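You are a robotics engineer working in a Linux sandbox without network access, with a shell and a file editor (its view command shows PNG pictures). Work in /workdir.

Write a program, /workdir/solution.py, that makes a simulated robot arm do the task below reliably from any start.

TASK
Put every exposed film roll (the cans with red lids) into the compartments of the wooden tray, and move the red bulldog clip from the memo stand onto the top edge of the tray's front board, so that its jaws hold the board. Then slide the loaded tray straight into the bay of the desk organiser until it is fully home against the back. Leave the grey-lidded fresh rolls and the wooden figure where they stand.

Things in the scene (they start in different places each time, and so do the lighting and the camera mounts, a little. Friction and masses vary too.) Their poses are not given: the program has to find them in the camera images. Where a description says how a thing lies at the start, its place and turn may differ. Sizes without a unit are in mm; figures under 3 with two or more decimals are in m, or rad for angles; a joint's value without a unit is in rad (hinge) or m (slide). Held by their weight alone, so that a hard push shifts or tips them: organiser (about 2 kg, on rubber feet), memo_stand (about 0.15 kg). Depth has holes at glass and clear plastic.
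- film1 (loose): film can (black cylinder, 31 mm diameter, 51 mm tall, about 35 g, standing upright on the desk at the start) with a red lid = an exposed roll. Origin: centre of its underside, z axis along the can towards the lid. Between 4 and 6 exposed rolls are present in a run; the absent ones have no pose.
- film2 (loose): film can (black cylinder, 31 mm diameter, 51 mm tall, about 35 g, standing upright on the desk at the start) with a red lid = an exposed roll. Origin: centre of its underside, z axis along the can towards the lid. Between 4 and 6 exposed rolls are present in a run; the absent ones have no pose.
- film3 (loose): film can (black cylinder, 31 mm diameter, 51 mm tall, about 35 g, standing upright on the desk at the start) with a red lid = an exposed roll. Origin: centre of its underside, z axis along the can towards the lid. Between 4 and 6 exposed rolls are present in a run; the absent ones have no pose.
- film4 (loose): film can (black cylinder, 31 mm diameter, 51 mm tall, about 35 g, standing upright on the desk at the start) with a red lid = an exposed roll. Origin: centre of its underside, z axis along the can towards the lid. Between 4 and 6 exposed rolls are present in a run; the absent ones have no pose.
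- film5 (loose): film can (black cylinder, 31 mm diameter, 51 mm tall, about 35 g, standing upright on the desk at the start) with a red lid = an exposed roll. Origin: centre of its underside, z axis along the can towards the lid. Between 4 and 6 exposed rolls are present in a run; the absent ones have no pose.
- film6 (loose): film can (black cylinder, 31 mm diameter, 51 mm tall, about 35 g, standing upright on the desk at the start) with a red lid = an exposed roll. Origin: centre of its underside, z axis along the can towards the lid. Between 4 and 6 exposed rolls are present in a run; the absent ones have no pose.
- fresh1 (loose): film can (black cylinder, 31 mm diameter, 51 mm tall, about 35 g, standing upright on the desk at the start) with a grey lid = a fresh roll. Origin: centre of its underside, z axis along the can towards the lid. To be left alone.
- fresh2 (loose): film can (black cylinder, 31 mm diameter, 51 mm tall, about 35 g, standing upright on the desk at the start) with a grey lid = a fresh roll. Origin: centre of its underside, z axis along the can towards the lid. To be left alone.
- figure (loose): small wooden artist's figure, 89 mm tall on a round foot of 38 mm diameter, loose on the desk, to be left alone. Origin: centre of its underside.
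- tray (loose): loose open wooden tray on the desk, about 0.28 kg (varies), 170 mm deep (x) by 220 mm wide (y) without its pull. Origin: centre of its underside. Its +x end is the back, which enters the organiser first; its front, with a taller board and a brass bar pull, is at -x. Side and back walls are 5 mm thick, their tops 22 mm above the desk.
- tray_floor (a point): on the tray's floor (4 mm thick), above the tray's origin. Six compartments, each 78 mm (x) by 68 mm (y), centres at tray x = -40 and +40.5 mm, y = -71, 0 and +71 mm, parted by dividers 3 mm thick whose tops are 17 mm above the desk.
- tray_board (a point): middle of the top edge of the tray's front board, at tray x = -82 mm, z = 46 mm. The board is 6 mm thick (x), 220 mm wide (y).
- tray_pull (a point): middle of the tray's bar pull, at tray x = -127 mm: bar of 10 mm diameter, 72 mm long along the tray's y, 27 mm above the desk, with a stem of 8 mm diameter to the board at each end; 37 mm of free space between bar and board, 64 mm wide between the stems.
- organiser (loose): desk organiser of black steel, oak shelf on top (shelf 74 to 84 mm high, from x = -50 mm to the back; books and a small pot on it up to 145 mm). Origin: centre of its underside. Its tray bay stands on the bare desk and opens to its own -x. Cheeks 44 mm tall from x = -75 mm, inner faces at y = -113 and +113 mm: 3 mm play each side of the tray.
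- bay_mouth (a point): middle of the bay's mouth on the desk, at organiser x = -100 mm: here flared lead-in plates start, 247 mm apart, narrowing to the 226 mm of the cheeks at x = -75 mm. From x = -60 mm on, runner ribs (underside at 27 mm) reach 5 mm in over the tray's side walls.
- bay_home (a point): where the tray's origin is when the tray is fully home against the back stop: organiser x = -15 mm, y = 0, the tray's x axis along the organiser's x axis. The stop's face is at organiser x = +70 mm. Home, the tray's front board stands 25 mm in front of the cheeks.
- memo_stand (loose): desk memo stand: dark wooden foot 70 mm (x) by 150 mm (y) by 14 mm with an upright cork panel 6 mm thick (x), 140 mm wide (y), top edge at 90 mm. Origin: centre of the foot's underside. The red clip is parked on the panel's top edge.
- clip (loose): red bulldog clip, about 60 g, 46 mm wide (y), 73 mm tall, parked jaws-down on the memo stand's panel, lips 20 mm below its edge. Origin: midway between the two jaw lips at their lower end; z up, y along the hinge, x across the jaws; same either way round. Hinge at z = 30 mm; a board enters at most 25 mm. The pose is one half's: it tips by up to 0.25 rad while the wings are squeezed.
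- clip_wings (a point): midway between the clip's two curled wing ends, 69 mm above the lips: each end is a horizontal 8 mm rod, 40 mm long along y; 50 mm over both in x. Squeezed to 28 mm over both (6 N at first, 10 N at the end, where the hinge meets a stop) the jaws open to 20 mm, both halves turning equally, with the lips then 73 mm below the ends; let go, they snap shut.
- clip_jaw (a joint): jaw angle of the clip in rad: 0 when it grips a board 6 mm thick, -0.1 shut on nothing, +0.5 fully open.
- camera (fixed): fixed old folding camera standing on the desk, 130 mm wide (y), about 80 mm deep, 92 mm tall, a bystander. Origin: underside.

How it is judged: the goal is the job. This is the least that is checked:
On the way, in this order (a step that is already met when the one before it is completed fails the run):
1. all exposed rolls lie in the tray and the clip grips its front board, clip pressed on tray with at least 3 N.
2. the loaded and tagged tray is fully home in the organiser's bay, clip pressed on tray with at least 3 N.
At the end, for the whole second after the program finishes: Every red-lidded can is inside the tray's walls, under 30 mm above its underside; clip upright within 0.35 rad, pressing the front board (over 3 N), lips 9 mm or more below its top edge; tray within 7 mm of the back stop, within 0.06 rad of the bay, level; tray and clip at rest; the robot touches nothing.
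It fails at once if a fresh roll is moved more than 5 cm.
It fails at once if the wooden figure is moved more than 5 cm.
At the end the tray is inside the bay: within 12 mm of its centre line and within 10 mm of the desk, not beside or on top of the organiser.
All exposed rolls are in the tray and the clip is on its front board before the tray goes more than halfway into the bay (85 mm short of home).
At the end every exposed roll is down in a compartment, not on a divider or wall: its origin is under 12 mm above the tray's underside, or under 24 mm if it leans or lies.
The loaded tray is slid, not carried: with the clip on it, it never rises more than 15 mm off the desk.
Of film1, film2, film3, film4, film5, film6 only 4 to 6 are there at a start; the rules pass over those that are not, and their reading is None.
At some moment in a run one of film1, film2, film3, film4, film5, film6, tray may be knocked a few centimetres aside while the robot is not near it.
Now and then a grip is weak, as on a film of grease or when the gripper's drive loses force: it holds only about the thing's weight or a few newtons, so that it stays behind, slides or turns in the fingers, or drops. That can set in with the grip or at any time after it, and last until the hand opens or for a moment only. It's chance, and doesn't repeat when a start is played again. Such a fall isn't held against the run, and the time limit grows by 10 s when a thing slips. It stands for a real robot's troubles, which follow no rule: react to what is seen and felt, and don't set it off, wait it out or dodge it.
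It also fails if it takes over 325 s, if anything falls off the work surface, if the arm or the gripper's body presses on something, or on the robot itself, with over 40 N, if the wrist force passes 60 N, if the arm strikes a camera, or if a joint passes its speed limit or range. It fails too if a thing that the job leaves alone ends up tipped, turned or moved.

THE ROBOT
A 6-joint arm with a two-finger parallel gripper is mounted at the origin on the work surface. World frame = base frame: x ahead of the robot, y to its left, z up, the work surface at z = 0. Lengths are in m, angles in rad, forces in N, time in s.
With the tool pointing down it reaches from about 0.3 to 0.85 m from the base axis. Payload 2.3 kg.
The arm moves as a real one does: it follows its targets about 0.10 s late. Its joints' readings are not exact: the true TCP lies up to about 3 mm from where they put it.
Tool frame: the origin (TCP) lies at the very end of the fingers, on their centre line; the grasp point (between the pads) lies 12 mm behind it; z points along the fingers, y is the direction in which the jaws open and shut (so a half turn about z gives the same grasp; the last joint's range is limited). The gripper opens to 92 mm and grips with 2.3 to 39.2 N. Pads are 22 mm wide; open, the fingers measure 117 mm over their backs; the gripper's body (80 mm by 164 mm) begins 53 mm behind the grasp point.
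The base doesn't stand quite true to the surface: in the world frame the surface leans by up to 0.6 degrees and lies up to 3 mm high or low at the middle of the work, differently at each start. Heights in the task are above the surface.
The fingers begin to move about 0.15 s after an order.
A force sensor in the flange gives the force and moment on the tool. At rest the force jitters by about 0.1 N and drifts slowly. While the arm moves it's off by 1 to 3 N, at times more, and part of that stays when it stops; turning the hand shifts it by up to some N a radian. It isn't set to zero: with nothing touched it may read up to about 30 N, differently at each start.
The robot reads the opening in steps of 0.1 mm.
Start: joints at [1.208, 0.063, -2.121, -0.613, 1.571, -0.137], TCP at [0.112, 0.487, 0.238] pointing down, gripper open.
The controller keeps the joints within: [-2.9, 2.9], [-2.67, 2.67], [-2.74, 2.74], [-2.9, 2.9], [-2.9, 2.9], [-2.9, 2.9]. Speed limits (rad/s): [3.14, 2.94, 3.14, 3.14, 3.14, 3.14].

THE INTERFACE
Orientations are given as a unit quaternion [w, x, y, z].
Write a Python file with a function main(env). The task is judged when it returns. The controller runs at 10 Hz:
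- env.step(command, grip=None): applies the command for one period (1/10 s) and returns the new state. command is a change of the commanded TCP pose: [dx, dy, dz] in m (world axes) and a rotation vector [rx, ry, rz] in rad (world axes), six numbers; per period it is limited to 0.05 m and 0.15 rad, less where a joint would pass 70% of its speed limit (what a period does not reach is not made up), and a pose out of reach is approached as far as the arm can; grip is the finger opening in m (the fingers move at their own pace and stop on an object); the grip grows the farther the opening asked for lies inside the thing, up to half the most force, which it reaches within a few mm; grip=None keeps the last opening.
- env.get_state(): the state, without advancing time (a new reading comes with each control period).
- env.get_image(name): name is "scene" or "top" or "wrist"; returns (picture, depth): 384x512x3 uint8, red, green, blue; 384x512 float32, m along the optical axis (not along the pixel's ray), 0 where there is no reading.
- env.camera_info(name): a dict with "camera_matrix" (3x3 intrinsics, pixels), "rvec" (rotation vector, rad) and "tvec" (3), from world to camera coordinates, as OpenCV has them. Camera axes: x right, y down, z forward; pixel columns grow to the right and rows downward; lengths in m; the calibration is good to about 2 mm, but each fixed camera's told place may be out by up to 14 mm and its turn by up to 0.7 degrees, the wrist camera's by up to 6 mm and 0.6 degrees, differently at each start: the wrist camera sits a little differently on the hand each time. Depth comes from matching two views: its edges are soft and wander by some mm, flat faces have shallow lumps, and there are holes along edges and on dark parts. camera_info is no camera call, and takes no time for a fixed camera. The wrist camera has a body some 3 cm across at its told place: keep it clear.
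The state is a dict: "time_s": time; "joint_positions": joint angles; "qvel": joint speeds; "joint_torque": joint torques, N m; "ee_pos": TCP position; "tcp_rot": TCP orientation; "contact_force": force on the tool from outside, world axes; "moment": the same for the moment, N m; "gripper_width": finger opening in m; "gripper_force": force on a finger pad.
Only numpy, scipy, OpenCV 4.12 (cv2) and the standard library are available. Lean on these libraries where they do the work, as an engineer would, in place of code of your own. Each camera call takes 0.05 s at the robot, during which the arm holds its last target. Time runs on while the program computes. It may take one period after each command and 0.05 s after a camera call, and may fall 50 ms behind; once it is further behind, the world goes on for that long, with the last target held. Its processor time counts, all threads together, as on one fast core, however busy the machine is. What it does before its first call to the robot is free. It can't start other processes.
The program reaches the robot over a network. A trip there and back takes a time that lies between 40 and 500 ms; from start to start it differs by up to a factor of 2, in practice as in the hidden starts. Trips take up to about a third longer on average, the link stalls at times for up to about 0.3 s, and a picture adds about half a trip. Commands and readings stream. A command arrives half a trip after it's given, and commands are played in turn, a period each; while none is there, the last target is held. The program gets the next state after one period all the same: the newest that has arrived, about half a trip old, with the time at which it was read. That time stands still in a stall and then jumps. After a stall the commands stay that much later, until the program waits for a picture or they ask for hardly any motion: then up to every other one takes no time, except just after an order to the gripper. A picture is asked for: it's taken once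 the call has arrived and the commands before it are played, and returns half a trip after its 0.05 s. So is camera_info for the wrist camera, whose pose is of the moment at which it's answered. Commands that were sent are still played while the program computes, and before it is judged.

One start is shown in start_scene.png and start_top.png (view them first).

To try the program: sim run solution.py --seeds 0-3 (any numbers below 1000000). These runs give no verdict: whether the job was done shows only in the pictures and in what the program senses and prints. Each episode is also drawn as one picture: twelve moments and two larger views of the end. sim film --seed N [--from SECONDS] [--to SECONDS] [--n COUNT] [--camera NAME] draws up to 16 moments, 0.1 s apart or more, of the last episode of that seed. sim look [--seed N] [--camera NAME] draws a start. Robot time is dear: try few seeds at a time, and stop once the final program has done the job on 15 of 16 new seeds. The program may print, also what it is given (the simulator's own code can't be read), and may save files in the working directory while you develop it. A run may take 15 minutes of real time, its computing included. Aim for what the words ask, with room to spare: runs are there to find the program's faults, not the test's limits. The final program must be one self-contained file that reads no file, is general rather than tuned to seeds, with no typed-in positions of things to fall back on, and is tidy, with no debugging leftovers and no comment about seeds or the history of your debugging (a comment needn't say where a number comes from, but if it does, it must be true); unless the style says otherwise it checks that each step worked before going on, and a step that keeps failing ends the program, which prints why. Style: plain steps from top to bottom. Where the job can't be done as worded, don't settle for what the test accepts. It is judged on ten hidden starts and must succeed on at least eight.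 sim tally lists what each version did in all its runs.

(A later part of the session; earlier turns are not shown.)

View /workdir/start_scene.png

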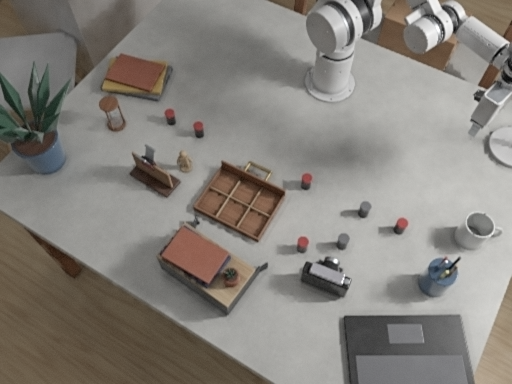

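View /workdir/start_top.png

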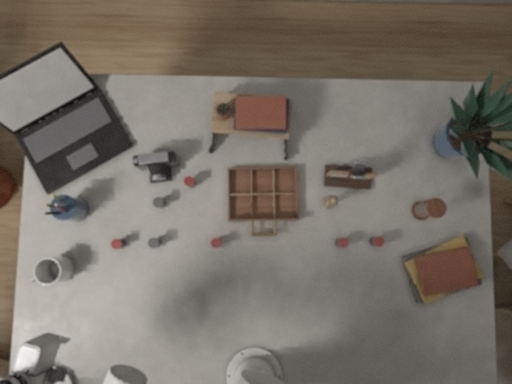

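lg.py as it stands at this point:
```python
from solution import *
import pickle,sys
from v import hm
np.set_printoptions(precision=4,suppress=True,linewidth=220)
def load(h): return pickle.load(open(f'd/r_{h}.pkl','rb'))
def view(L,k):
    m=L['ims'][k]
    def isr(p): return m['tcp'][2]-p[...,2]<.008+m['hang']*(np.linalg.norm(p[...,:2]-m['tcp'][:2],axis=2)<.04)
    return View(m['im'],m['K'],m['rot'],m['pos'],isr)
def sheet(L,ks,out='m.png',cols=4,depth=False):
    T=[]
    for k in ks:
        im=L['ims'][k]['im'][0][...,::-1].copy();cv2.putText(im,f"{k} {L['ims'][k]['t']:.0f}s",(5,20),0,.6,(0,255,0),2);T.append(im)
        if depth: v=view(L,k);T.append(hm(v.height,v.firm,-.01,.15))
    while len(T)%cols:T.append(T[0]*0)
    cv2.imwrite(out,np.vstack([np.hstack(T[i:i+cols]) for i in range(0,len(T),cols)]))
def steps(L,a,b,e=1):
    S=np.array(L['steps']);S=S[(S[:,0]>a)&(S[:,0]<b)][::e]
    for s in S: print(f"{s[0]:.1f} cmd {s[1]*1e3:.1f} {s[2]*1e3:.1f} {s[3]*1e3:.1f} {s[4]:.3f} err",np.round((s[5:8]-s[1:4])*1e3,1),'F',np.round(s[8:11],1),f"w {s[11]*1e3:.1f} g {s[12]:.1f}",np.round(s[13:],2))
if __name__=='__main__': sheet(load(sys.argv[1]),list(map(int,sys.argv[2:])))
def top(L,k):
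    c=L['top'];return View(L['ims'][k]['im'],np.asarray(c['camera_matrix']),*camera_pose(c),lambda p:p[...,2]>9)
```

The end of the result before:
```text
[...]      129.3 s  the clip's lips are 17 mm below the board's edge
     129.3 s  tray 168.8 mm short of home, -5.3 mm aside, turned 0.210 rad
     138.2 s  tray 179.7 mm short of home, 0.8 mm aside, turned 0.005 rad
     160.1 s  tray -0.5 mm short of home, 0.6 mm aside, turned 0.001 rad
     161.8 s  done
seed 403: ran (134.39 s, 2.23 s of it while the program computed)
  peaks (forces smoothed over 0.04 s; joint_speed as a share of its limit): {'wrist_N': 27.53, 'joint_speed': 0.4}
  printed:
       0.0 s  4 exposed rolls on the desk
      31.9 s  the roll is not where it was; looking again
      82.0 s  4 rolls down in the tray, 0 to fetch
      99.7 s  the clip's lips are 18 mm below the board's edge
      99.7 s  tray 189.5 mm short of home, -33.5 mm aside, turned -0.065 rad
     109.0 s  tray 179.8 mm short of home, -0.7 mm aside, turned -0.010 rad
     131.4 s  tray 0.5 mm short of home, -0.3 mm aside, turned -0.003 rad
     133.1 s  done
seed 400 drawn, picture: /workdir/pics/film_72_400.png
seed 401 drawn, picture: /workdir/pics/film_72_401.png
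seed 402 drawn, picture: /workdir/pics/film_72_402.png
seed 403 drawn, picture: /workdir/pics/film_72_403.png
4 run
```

```bash
cd /workdir && sim run solution.py --seeds 404-407
```

View /workdir/pics/film_72_402.png

```text
seed 404: ran (147.25 s, 2.04 s of it while the program computed)
  peaks (forces smoothed over 0.04 s; joint_speed as a share of its limit): {'wrist_N': 31.29, 'joint_speed': 0.4}
  printed:
       0.0 s  5 exposed rolls on the desk
      35.0 s  the grip is weak; taking a new one
      95.9 s  5 rolls down in the tray, 0 to fetch
     112.6 s  the clip's lips are 17 mm below the board's edge
     112.6 s  tray 204.6 mm short of home, -32.1 mm aside, turned -0.232 rad
     121.8 s  tray 199.0 mm short of home, -2.5 mm aside, turned -0.021 rad
     144.2 s  tray -0.4 mm short of home, 0.5 mm aside, turned 0.001 rad
     145.9 s  done
seed 405: ran (171.8 s, 2.66 s of it while the program computed)
  peaks (forces smoothed over 0.04 s; joint_speed as a share of its limit): {'wrist_N': 29.1, 'joint_speed': 0.43}
  printed:
       0.0 s  6 exposed rolls on the desk
      16.4 s  the views of the organiser disagree; looking again
      95.5 s  the roll is not where it was; looking again
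     119.4 s  6 rolls down in the tray, 0 to fetch
     136.7 s  the clip's lips are 17 mm below the board's edge
     136.7 s  tray 180.4 mm short of home, -1.9 mm aside, turned -0.400 rad
     146.4 s  tray 199.0 mm short of home, -1.8 mm aside, turned -0.006 rad
     168.8 s  tray -0.8 mm short of home, -0.1 mm aside, turned 0.001 rad
     170.5 s  done
seed 406: ran (160.97 s, 2.62 s of it while the program computed)
  peaks (forces smoothed over 0.04 s; joint_speed as a share of its limit): {'wrist_N': 32.84, 'joint_speed': 0.4}
  printed:
       0.0 s  5 exposed rolls on the desk
      25.4 s  the tray is not where it was; looking again
      91.8 s  5 rolls down in the tray, 0 to fetch
     108.2 s  the clip's lips are 17 mm below the board's edge
     108.2 s  tray 191.6 mm short of home, 65.9 mm aside, turned 0.201 rad
     118.7 s  tray 199.7 mm short of home, 1.4 mm aside, turned 0.012 rad
     139.9 s  tray 5.0 mm short of home, 0.5 mm aside, turned 0.002 rad
     158.0 s  tray 0.2 mm short of home, -1.6 mm aside, turned -0.003 rad
     159.6 s  done
seed 407: ran (153.81 s, 1.99 s of it while the program computed)
  peaks (forces smoothed over 0.04 s; joint_speed as a share of its limit): {'wrist_N': 27.98, 'joint_speed': 0.43}
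  printed:
       0.0 s  4 exposed rolls on the desk
      50.6 s  the grip is weak; taking a new one
      83.8 s  4 rolls down in the tray, 0 to fetch
     100.2 s  the clip's lips are 17 mm below the board's edge
     100.2 s  tray 190.3 mm short of home, 42.0 mm aside, turned 0.240 rad
     109.9 s  tray 199.6 mm short of home, 1.7 mm aside, turned 0.008 rad
     131.5 s  tray 4.7 mm short of home, 0.9 mm aside, turned -0.005 rad
     135.8 s  the grip is weak; taking a new one
     150.8 s  tray 0.3 mm short of home, -1.2 mm aside, turned -0.002 rad
     152.4 s  done
seed 404 drawn, picture: /workdir/pics/film_76_404.png
seed 405 drawn, picture: /workdir/pics/film_76_405.png
seed 406 drawn, picture: /workdir/pics/film_76_406.png
seed 407 drawn, picture: /workdir/pics/film_76_407.png
4 run
```

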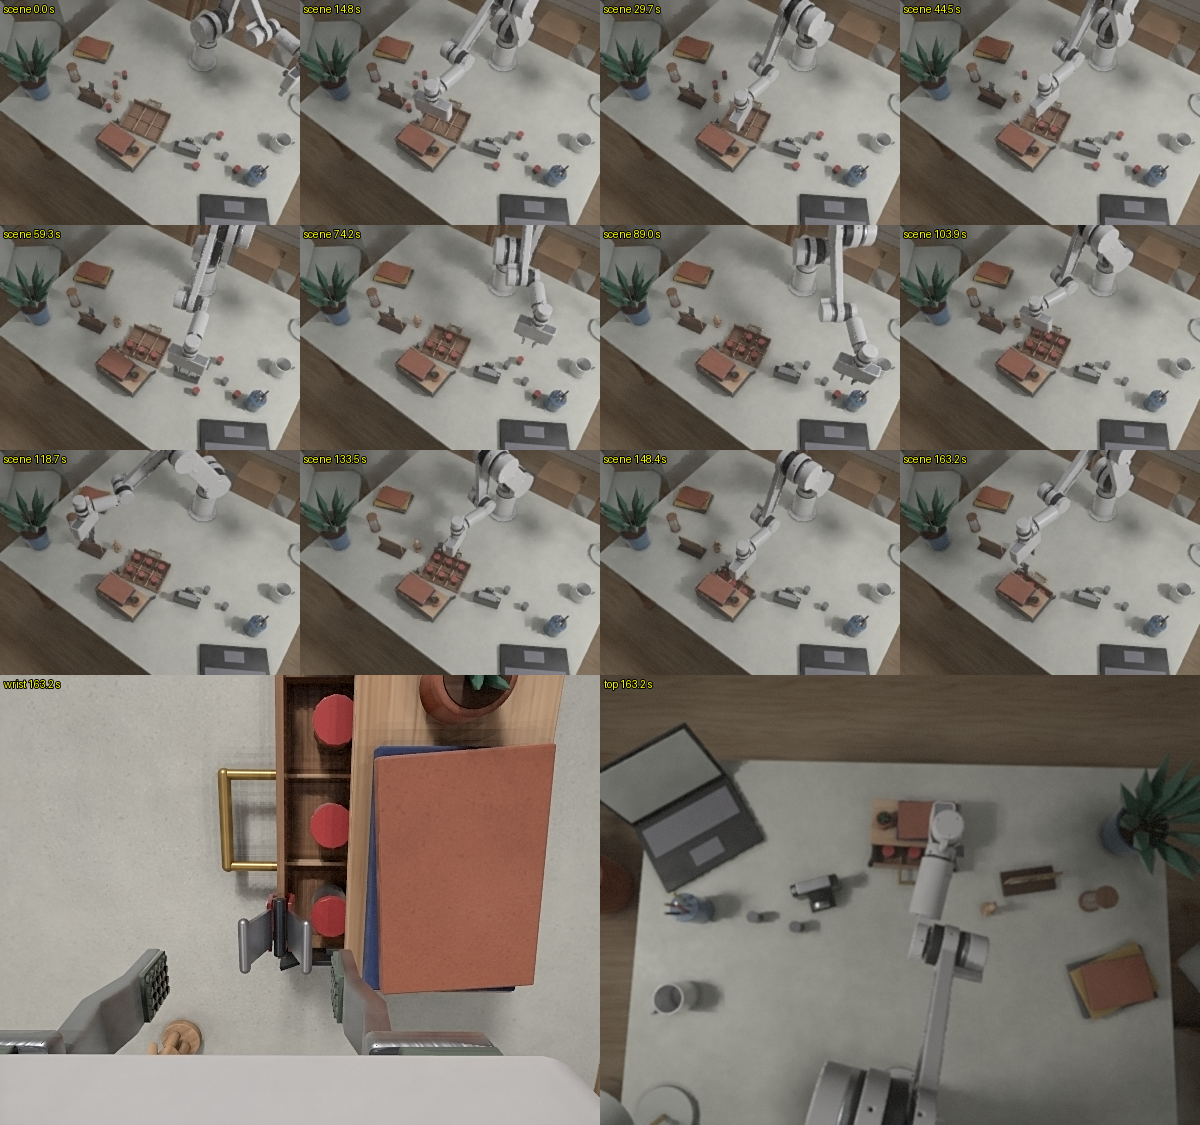

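```bash
cd /workdir && sim run solution.py --seeds 408-411
```

```text
seed 408: ran (152.22 s, 2.17 s of it while the program computed)
  peaks (forces smoothed over 0.04 s; joint_speed as a share of its limit): {'wrist_N': 26.36, 'joint_speed': 0.42}
  printed:
       0.0 s  5 exposed rolls on the desk
      22.9 s  the grip is weak; taking a new one
      24.3 s  the grip is weak; taking a new one
     100.5 s  5 rolls down in the tray, 0 to fetch
     117.7 s  the clip's lips are 17 mm below the board's edge
     117.7 s  tray 194.6 mm short of home, -8.6 mm aside, turned -0.115 rad
     126.3 s  tray 199.4 mm short of home, -1.5 mm aside, turned -0.011 rad
     149.2 s  tray -0.4 mm short of home, 1.1 mm aside, turned 0.003 rad
     150.9 s  done
seed 409: ran (138.52 s, 1.72 s of it while the program computed)
  peaks (forces smoothed over 0.04 s; joint_speed as a share of its limit): {'wrist_N': 27.89, 'joint_speed': 0.4}
  printed:
       0.0 s  4 exposed rolls on the desk
      84.3 s  4 rolls down in the tray, 0 to fetch
     101.1 s  the clip's lips are 17 mm below the board's edge
     101.1 s  tray 228.2 mm short of home, -107.2 mm aside, turned 0.318 rad
     112.9 s  tray 199.6 mm short of home, -1.4 mm aside, turned -0.012 rad
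     135.5 s  tray -0.3 mm short of home, 1.0 mm aside, turned 0.004 rad
     137.1 s  done
seed 410: ran (143.38 s, 2.33 s of it while the program computed)
  peaks (forces smoothed over 0.04 s; joint_speed as a share of its limit): {'wrist_N': 31.34, 'joint_speed': 0.4}
  printed:
       0.0 s  5 exposed rolls on the desk
      89.2 s  5 rolls down in the tray, 0 to fetch
     107.8 s  the clip's lips are 17 mm below the board's edge
     107.8 s  tray 200.5 mm short of home, -57.8 mm aside, turned -0.060 rad
     117.4 s  tray 199.7 mm short of home, -2.3 mm aside, turned -0.016 rad
     140.4 s  tray 0.2 mm short of home, 0.7 mm aside, turned -0.003 rad
     142.1 s  done
seed 411: ran (130.73 s, 1.68 s of it while the program computed)
  peaks (forces smoothed over 0.04 s; joint_speed as a share of its limit): {'wrist_N': 27.66, 'joint_speed': 0.44}
  printed:
       0.0 s  4 exposed rolls on the desk
      78.7 s  4 rolls down in the tray, 0 to fetch
      96.2 s  the clip's lips are 18 mm below the board's edge
      96.2 s  tray 192.4 mm short of home, -37.1 mm aside, turned 0.157 rad
     105.7 s  tray 199.0 mm short of home, -0.6 mm aside, turned -0.009 rad
     127.8 s  tray -0.5 mm short of home, 0.5 mm aside, turned 0.004 rad
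     129.4 s  done
seed 408 drawn, picture: /workdir/pics/film_80_408.png
seed 409 drawn, picture: /workdir/pics/film_80_409.png
seed 410 drawn, picture: /workdir/pics/film_80_410.png
seed 411 drawn, picture: /workdir/pics/film_80_411.png
4 run
```

```bash
cd /workdir && sim run solution.py --seeds 412-415; sim tally | tail -8; python3 - <<'E'
import cv2,glob,numpy as np
T=[]
for s in range(400,416):
    f=sorted(glob.glob(f'pics/film_*_{s}.png'))[-1];im=cv2.imread(f)[675:]
    cv2.putText(im,str(s),(10,60),0,1.2,(0,255,0),3);T.append(cv2.resize(im,None,fx=.8,fy=.8,interpolation=cv2.INTER_AREA))
for j in (0,1): cv2.imwrite(f'e{j}.png',np.vstack([np.hstack(T[i:i+2]) for i in range(8*j,8*j+8,2)]))
E
```

View /workdir/e0.png

View /workdir/e1.png

```text
seed 412: ran (167.37 s, 1.82 s of it while the program computed)
  peaks (forces smoothed over 0.04 s; joint_speed as a share of its limit): {'wrist_N': 30.99, 'joint_speed': 0.42}
  printed:
       0.0 s  5 exposed rolls on the desk
      94.0 s  5 rolls down in the tray, 0 to fetch
     110.7 s  the clip's lips are 18 mm below the board's edge
     110.7 s  tray 178.1 mm short of home, 166.2 mm aside, turned 0.151 rad
     125.2 s  tray 200.9 mm short of home, 0.9 mm aside, turned 0.005 rad
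     146.9 s  tray 5.3 mm short of home, 0.4 mm aside, turned -0.004 rad
     164.3 s  tray 0.3 mm short of home, -2.4 mm aside, turned -0.005 rad
     166.0 s  done
seed 413: ran (173.19 s, 2.8 s of it while the program computed)
  peaks (forces smoothed over 0.04 s; joint_speed as a share of its limit): {'wrist_N': 30.22, 'joint_speed': 0.4}
  printed:
       0.0 s  6 exposed rolls on the desk
     100.2 s  6 rolls down in the tray, 0 to fetch
     118.0 s  the clip's lips are 17 mm below the board's edge
     118.0 s  tray 204.4 mm short of home, 178.2 mm aside, turned -0.173 rad
     131.2 s  tray 199.8 mm short of home, 1.0 mm aside, turned 0.007 rad
     152.4 s  tray 4.8 mm short of home, 0.7 mm aside, turned -0.000 rad
     170.3 s  tray -0.4 mm short of home, -1.8 mm aside, turned 0.004 rad
     171.9 s  done
seed 414: ran (130.02 s, 1.92 s of it while the program computed)
  peaks (forces smoothed over 0.04 s; joint_speed as a share of its limit): {'wrist_N': 30.32, 'joint_speed': 0.4}
  printed:
       0.0 s  4 exposed rolls on the desk
      78.2 s  4 rolls down in the tray, 0 to fetch
      95.8 s  the clip's lips are 17 mm below the board's edge
      95.8 s  tray 190.6 mm short of home, -2.2 mm aside, turned 0.276 rad
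     104.8 s  tray 199.3 mm short of home, 2.2 mm aside, turned 0.011 rad
     127.1 s  tray -0.2 mm short of home, 0.5 mm aside, turned -0.004 rad
     128.7 s  done
seed 415: ran (145.58 s, 1.86 s of it while the program computed)
  peaks (forces smoothed over 0.04 s; joint_speed as a share of its limit): {'wrist_N': 28.07, 'joint_speed': 0.4}
  printed:
       0.0 s  5 exposed rolls on the desk
      36.3 s  the tray is not where it was; looking again
      47.8 s  the grip is weak; taking a new one
      94.5 s  5 rolls down in the tray, 0 to fetch
     110.4 s  the clip's lips are 18 mm below the board's edge
     110.4 s  tray 168.3 mm short of home, 68.0 mm aside, turned 0.027 rad
     120.6 s  tray 179.1 mm short of home, 2.0 mm aside, turned 0.010 rad
     142.7 s  tray -0.2 mm short of home, 0.5 mm aside, turned -0.005 rad
     144.2 s  done
seed 412 drawn, picture: /workdir/pics/film_84_412.png
seed 413 drawn, picture: /workdir/pics/film_84_413.png
seed 414 drawn, picture: /workdir/pics/film_84_414.png
seed 415 drawn, picture: /workdir/pics/film_84_415.png
4 run
version 14, dev.py: 1 runs, on seeds 8; peak wrist force 27 N, highest fall 119 mm, largest shift of a thing to be left alone 0 mm
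version 15, dev.py: 1 runs, on seeds 10; peak wrist force 62 N, highest fall 8 mm, largest shift of a thing to be left alone 0 mm
version 16, dev.py: 1 runs, on seeds 10; peak wrist force 2 N, highest fall 8 mm, largest shift of a thing to be left alone 0 mm
version 17, solution.py: 4 runs, on seeds 200-203; peak wrist force 30 N, highest fall 0 mm, largest shift of a thing to be left alone 0 mm
version 18, tops.py: 24 runs, on seeds 200-203,300-319; peak wrist force 0 N, highest fall 0 mm, largest shift of a thing to be left alone 0 mm
version 19, dev.py: 4 runs, on seeds 301,305,308,318; peak wrist force 28 N, highest fall 3 mm, largest shift of a thing to be left alone 4 mm
version 20, dev.py: 3 runs, on seeds 200-201,301; peak wrist force 31 N, highest fall 0 mm, largest shift of a thing to be left alone 0 mm
version 21, solution.py as it stands: 16 runs, on seeds 400-415; peak wrist force 33 N, highest fall 1 mm, largest shift of a thing to be left alone 4 mm
```

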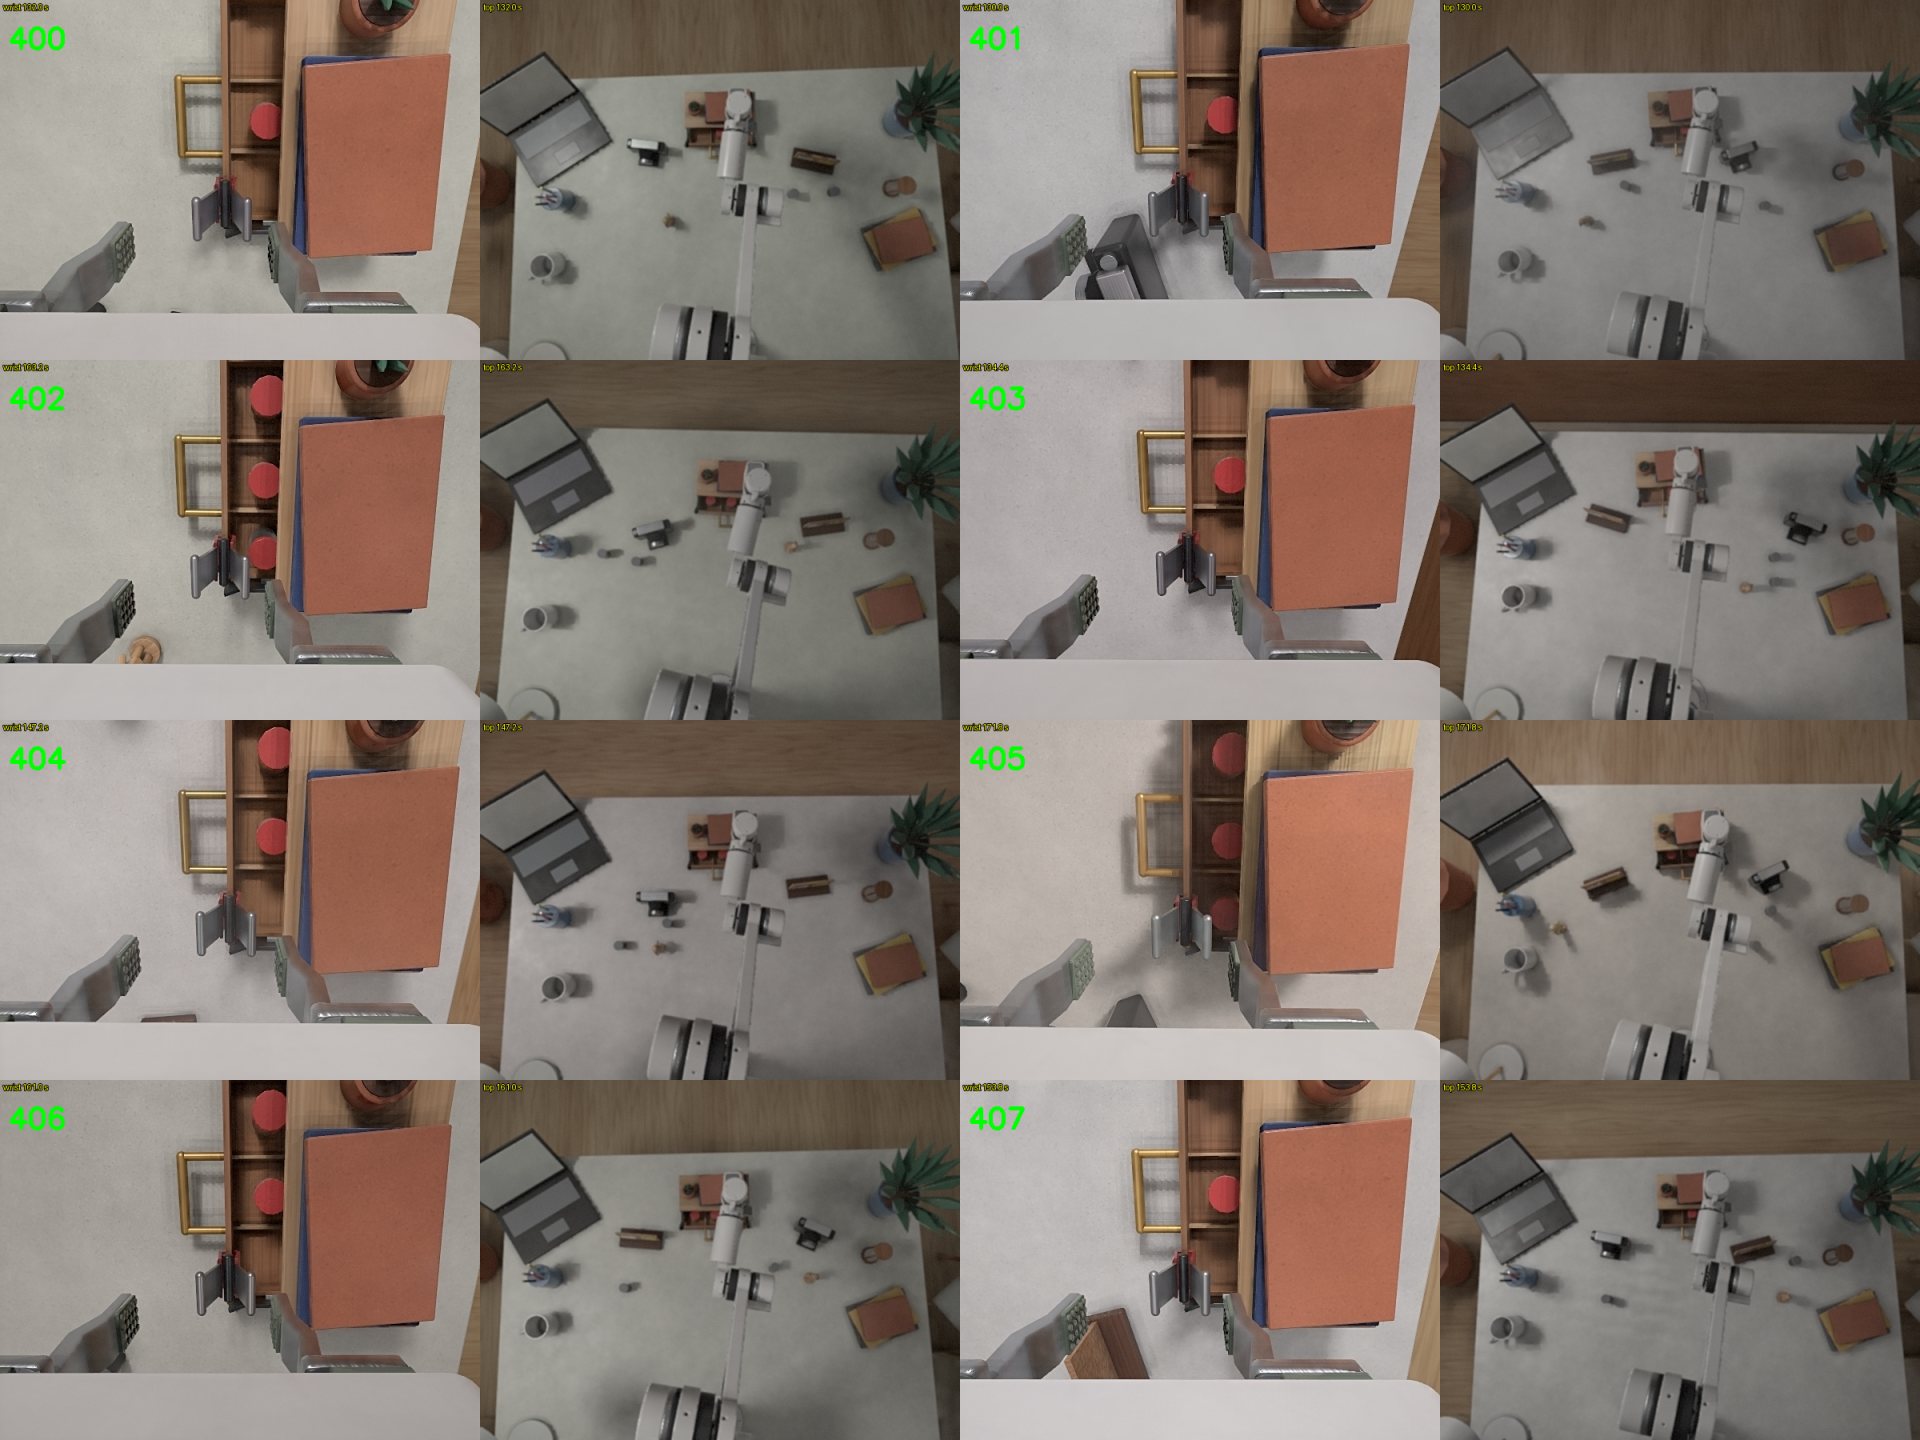

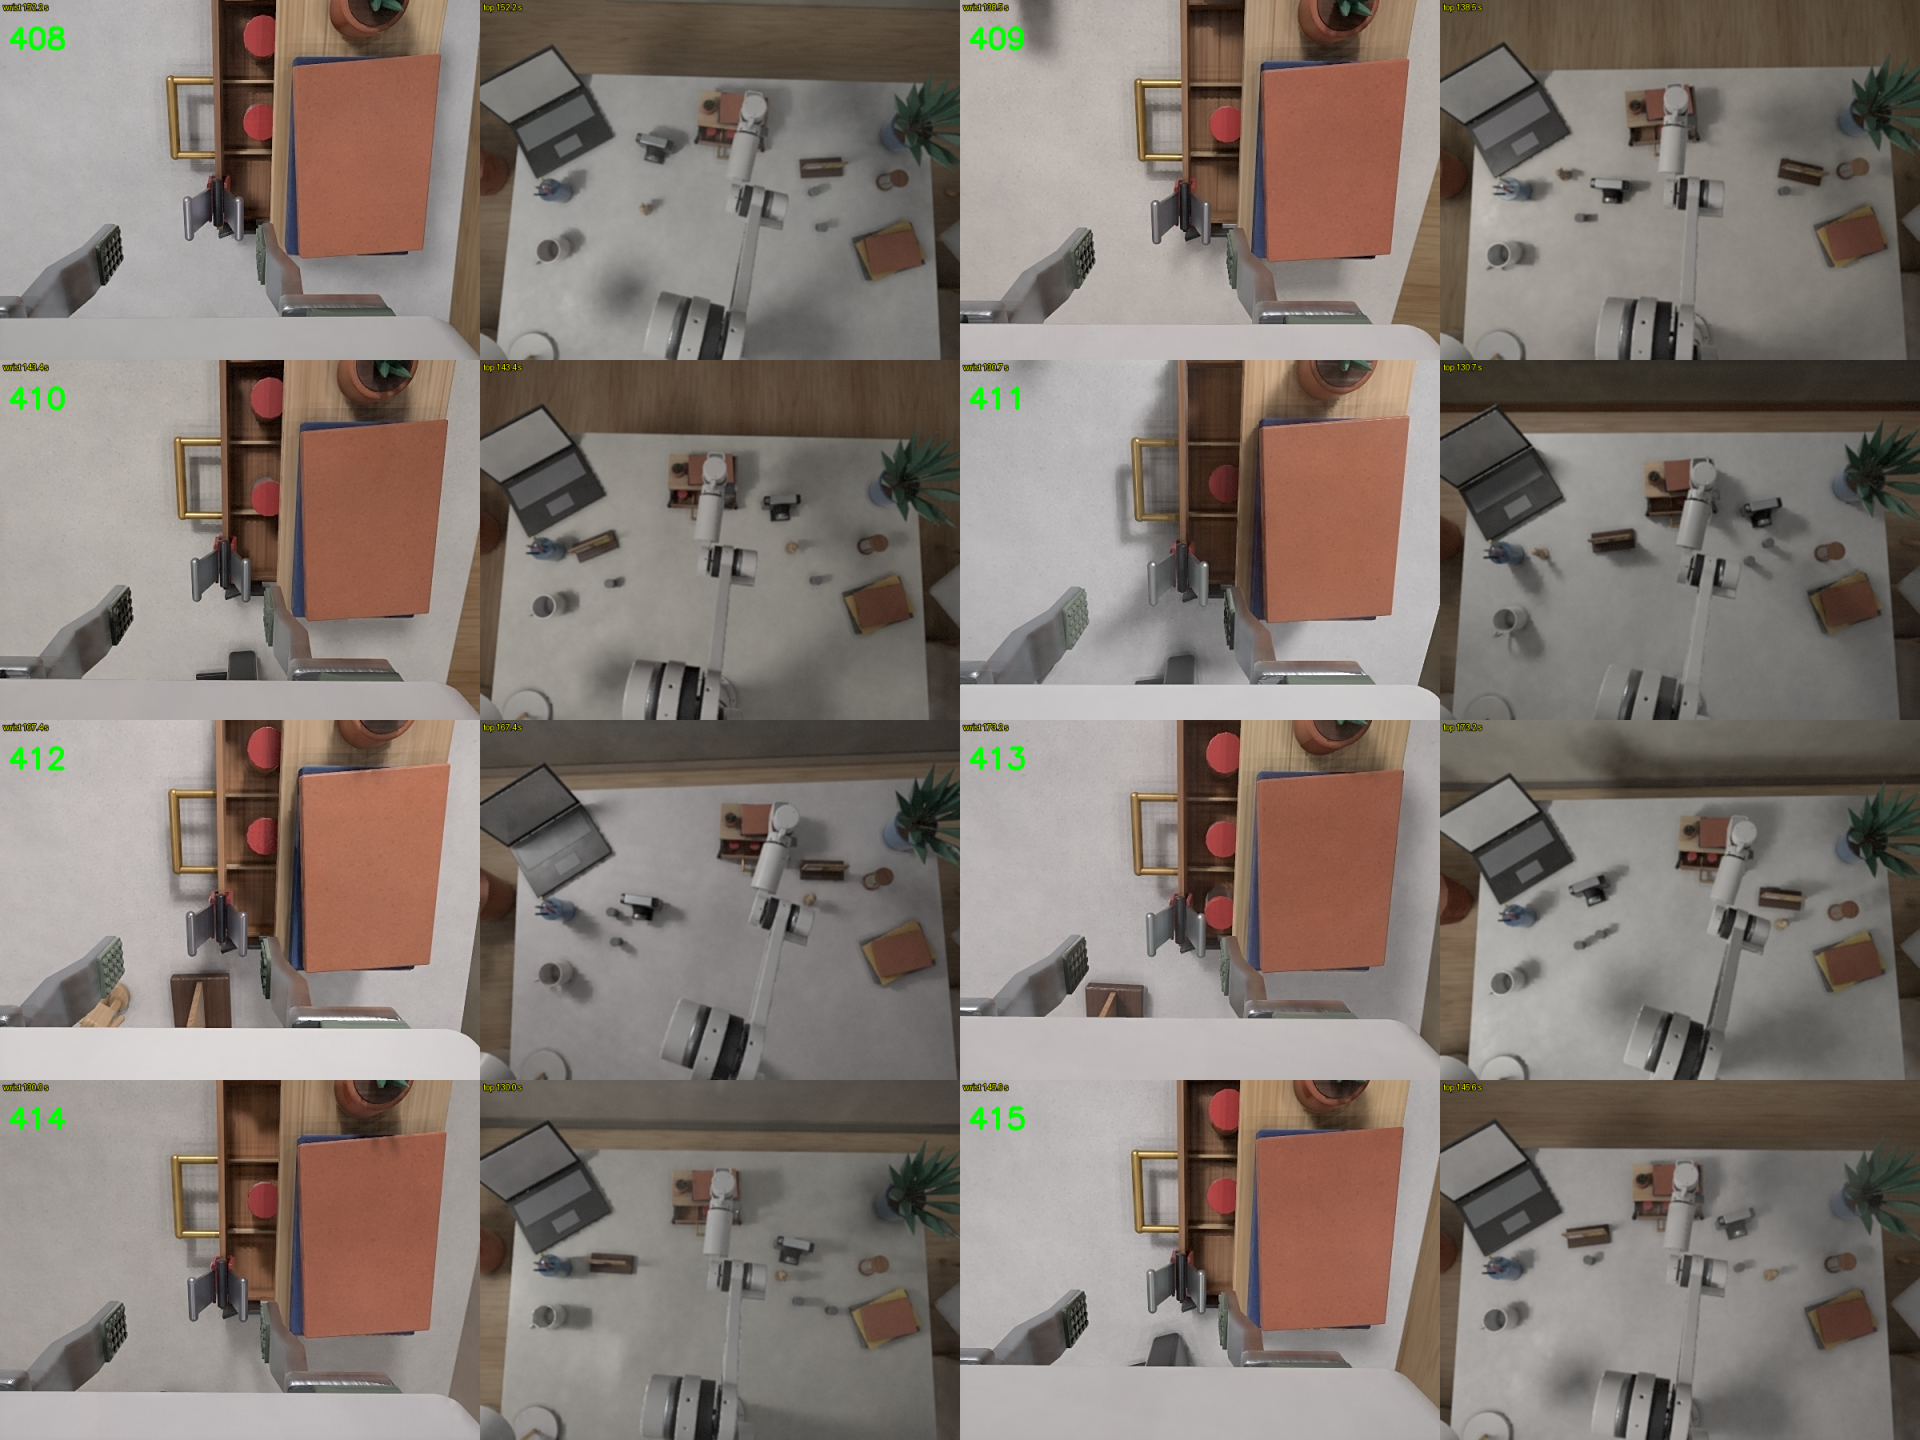

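```bash
cd /workdir && sim tally --help; sim film --help; sim film --seed 405 --camera top --from 0 --to 171 --n 2; python3 - <<'E'
from lg import *
T=[]
for h in '3bd65d f623cc 92a6ca'.split():
    L=load(h);ks=[k for k,m in enumerate(L['ims']) if m['name']=='top']
    a,b=[L['ims'][k]['im'][0][...,::-1].astype(np.float32) for k in (ks[0],ks[-1])]
    d=np.clip(128+4*(a/a.mean()-b/b.mean())*100,0,255)
    T.append(np.hstack([a*1.4,b*1.4,d])[60:330])
cv2.imwrite('m.png',np.vstack(T).clip(0,255).astype(np.uint8))
E
```

View /workdir/m.png

```text
usage: sim tally [-h] [program]

positional arguments:
  program

options:
  -h, --help  show this help message and exit
usage: sim film [-h] [--seed SEED] [--from START] [--to STOP] [--n N]
                [--camera CAMERA]

options:
  -h, --help       show this help message and exit
  --seed SEED
  --from START
  --to STOP
  --n N
  --camera CAMERA
picture: /workdir/pics/part_10_405.png
```

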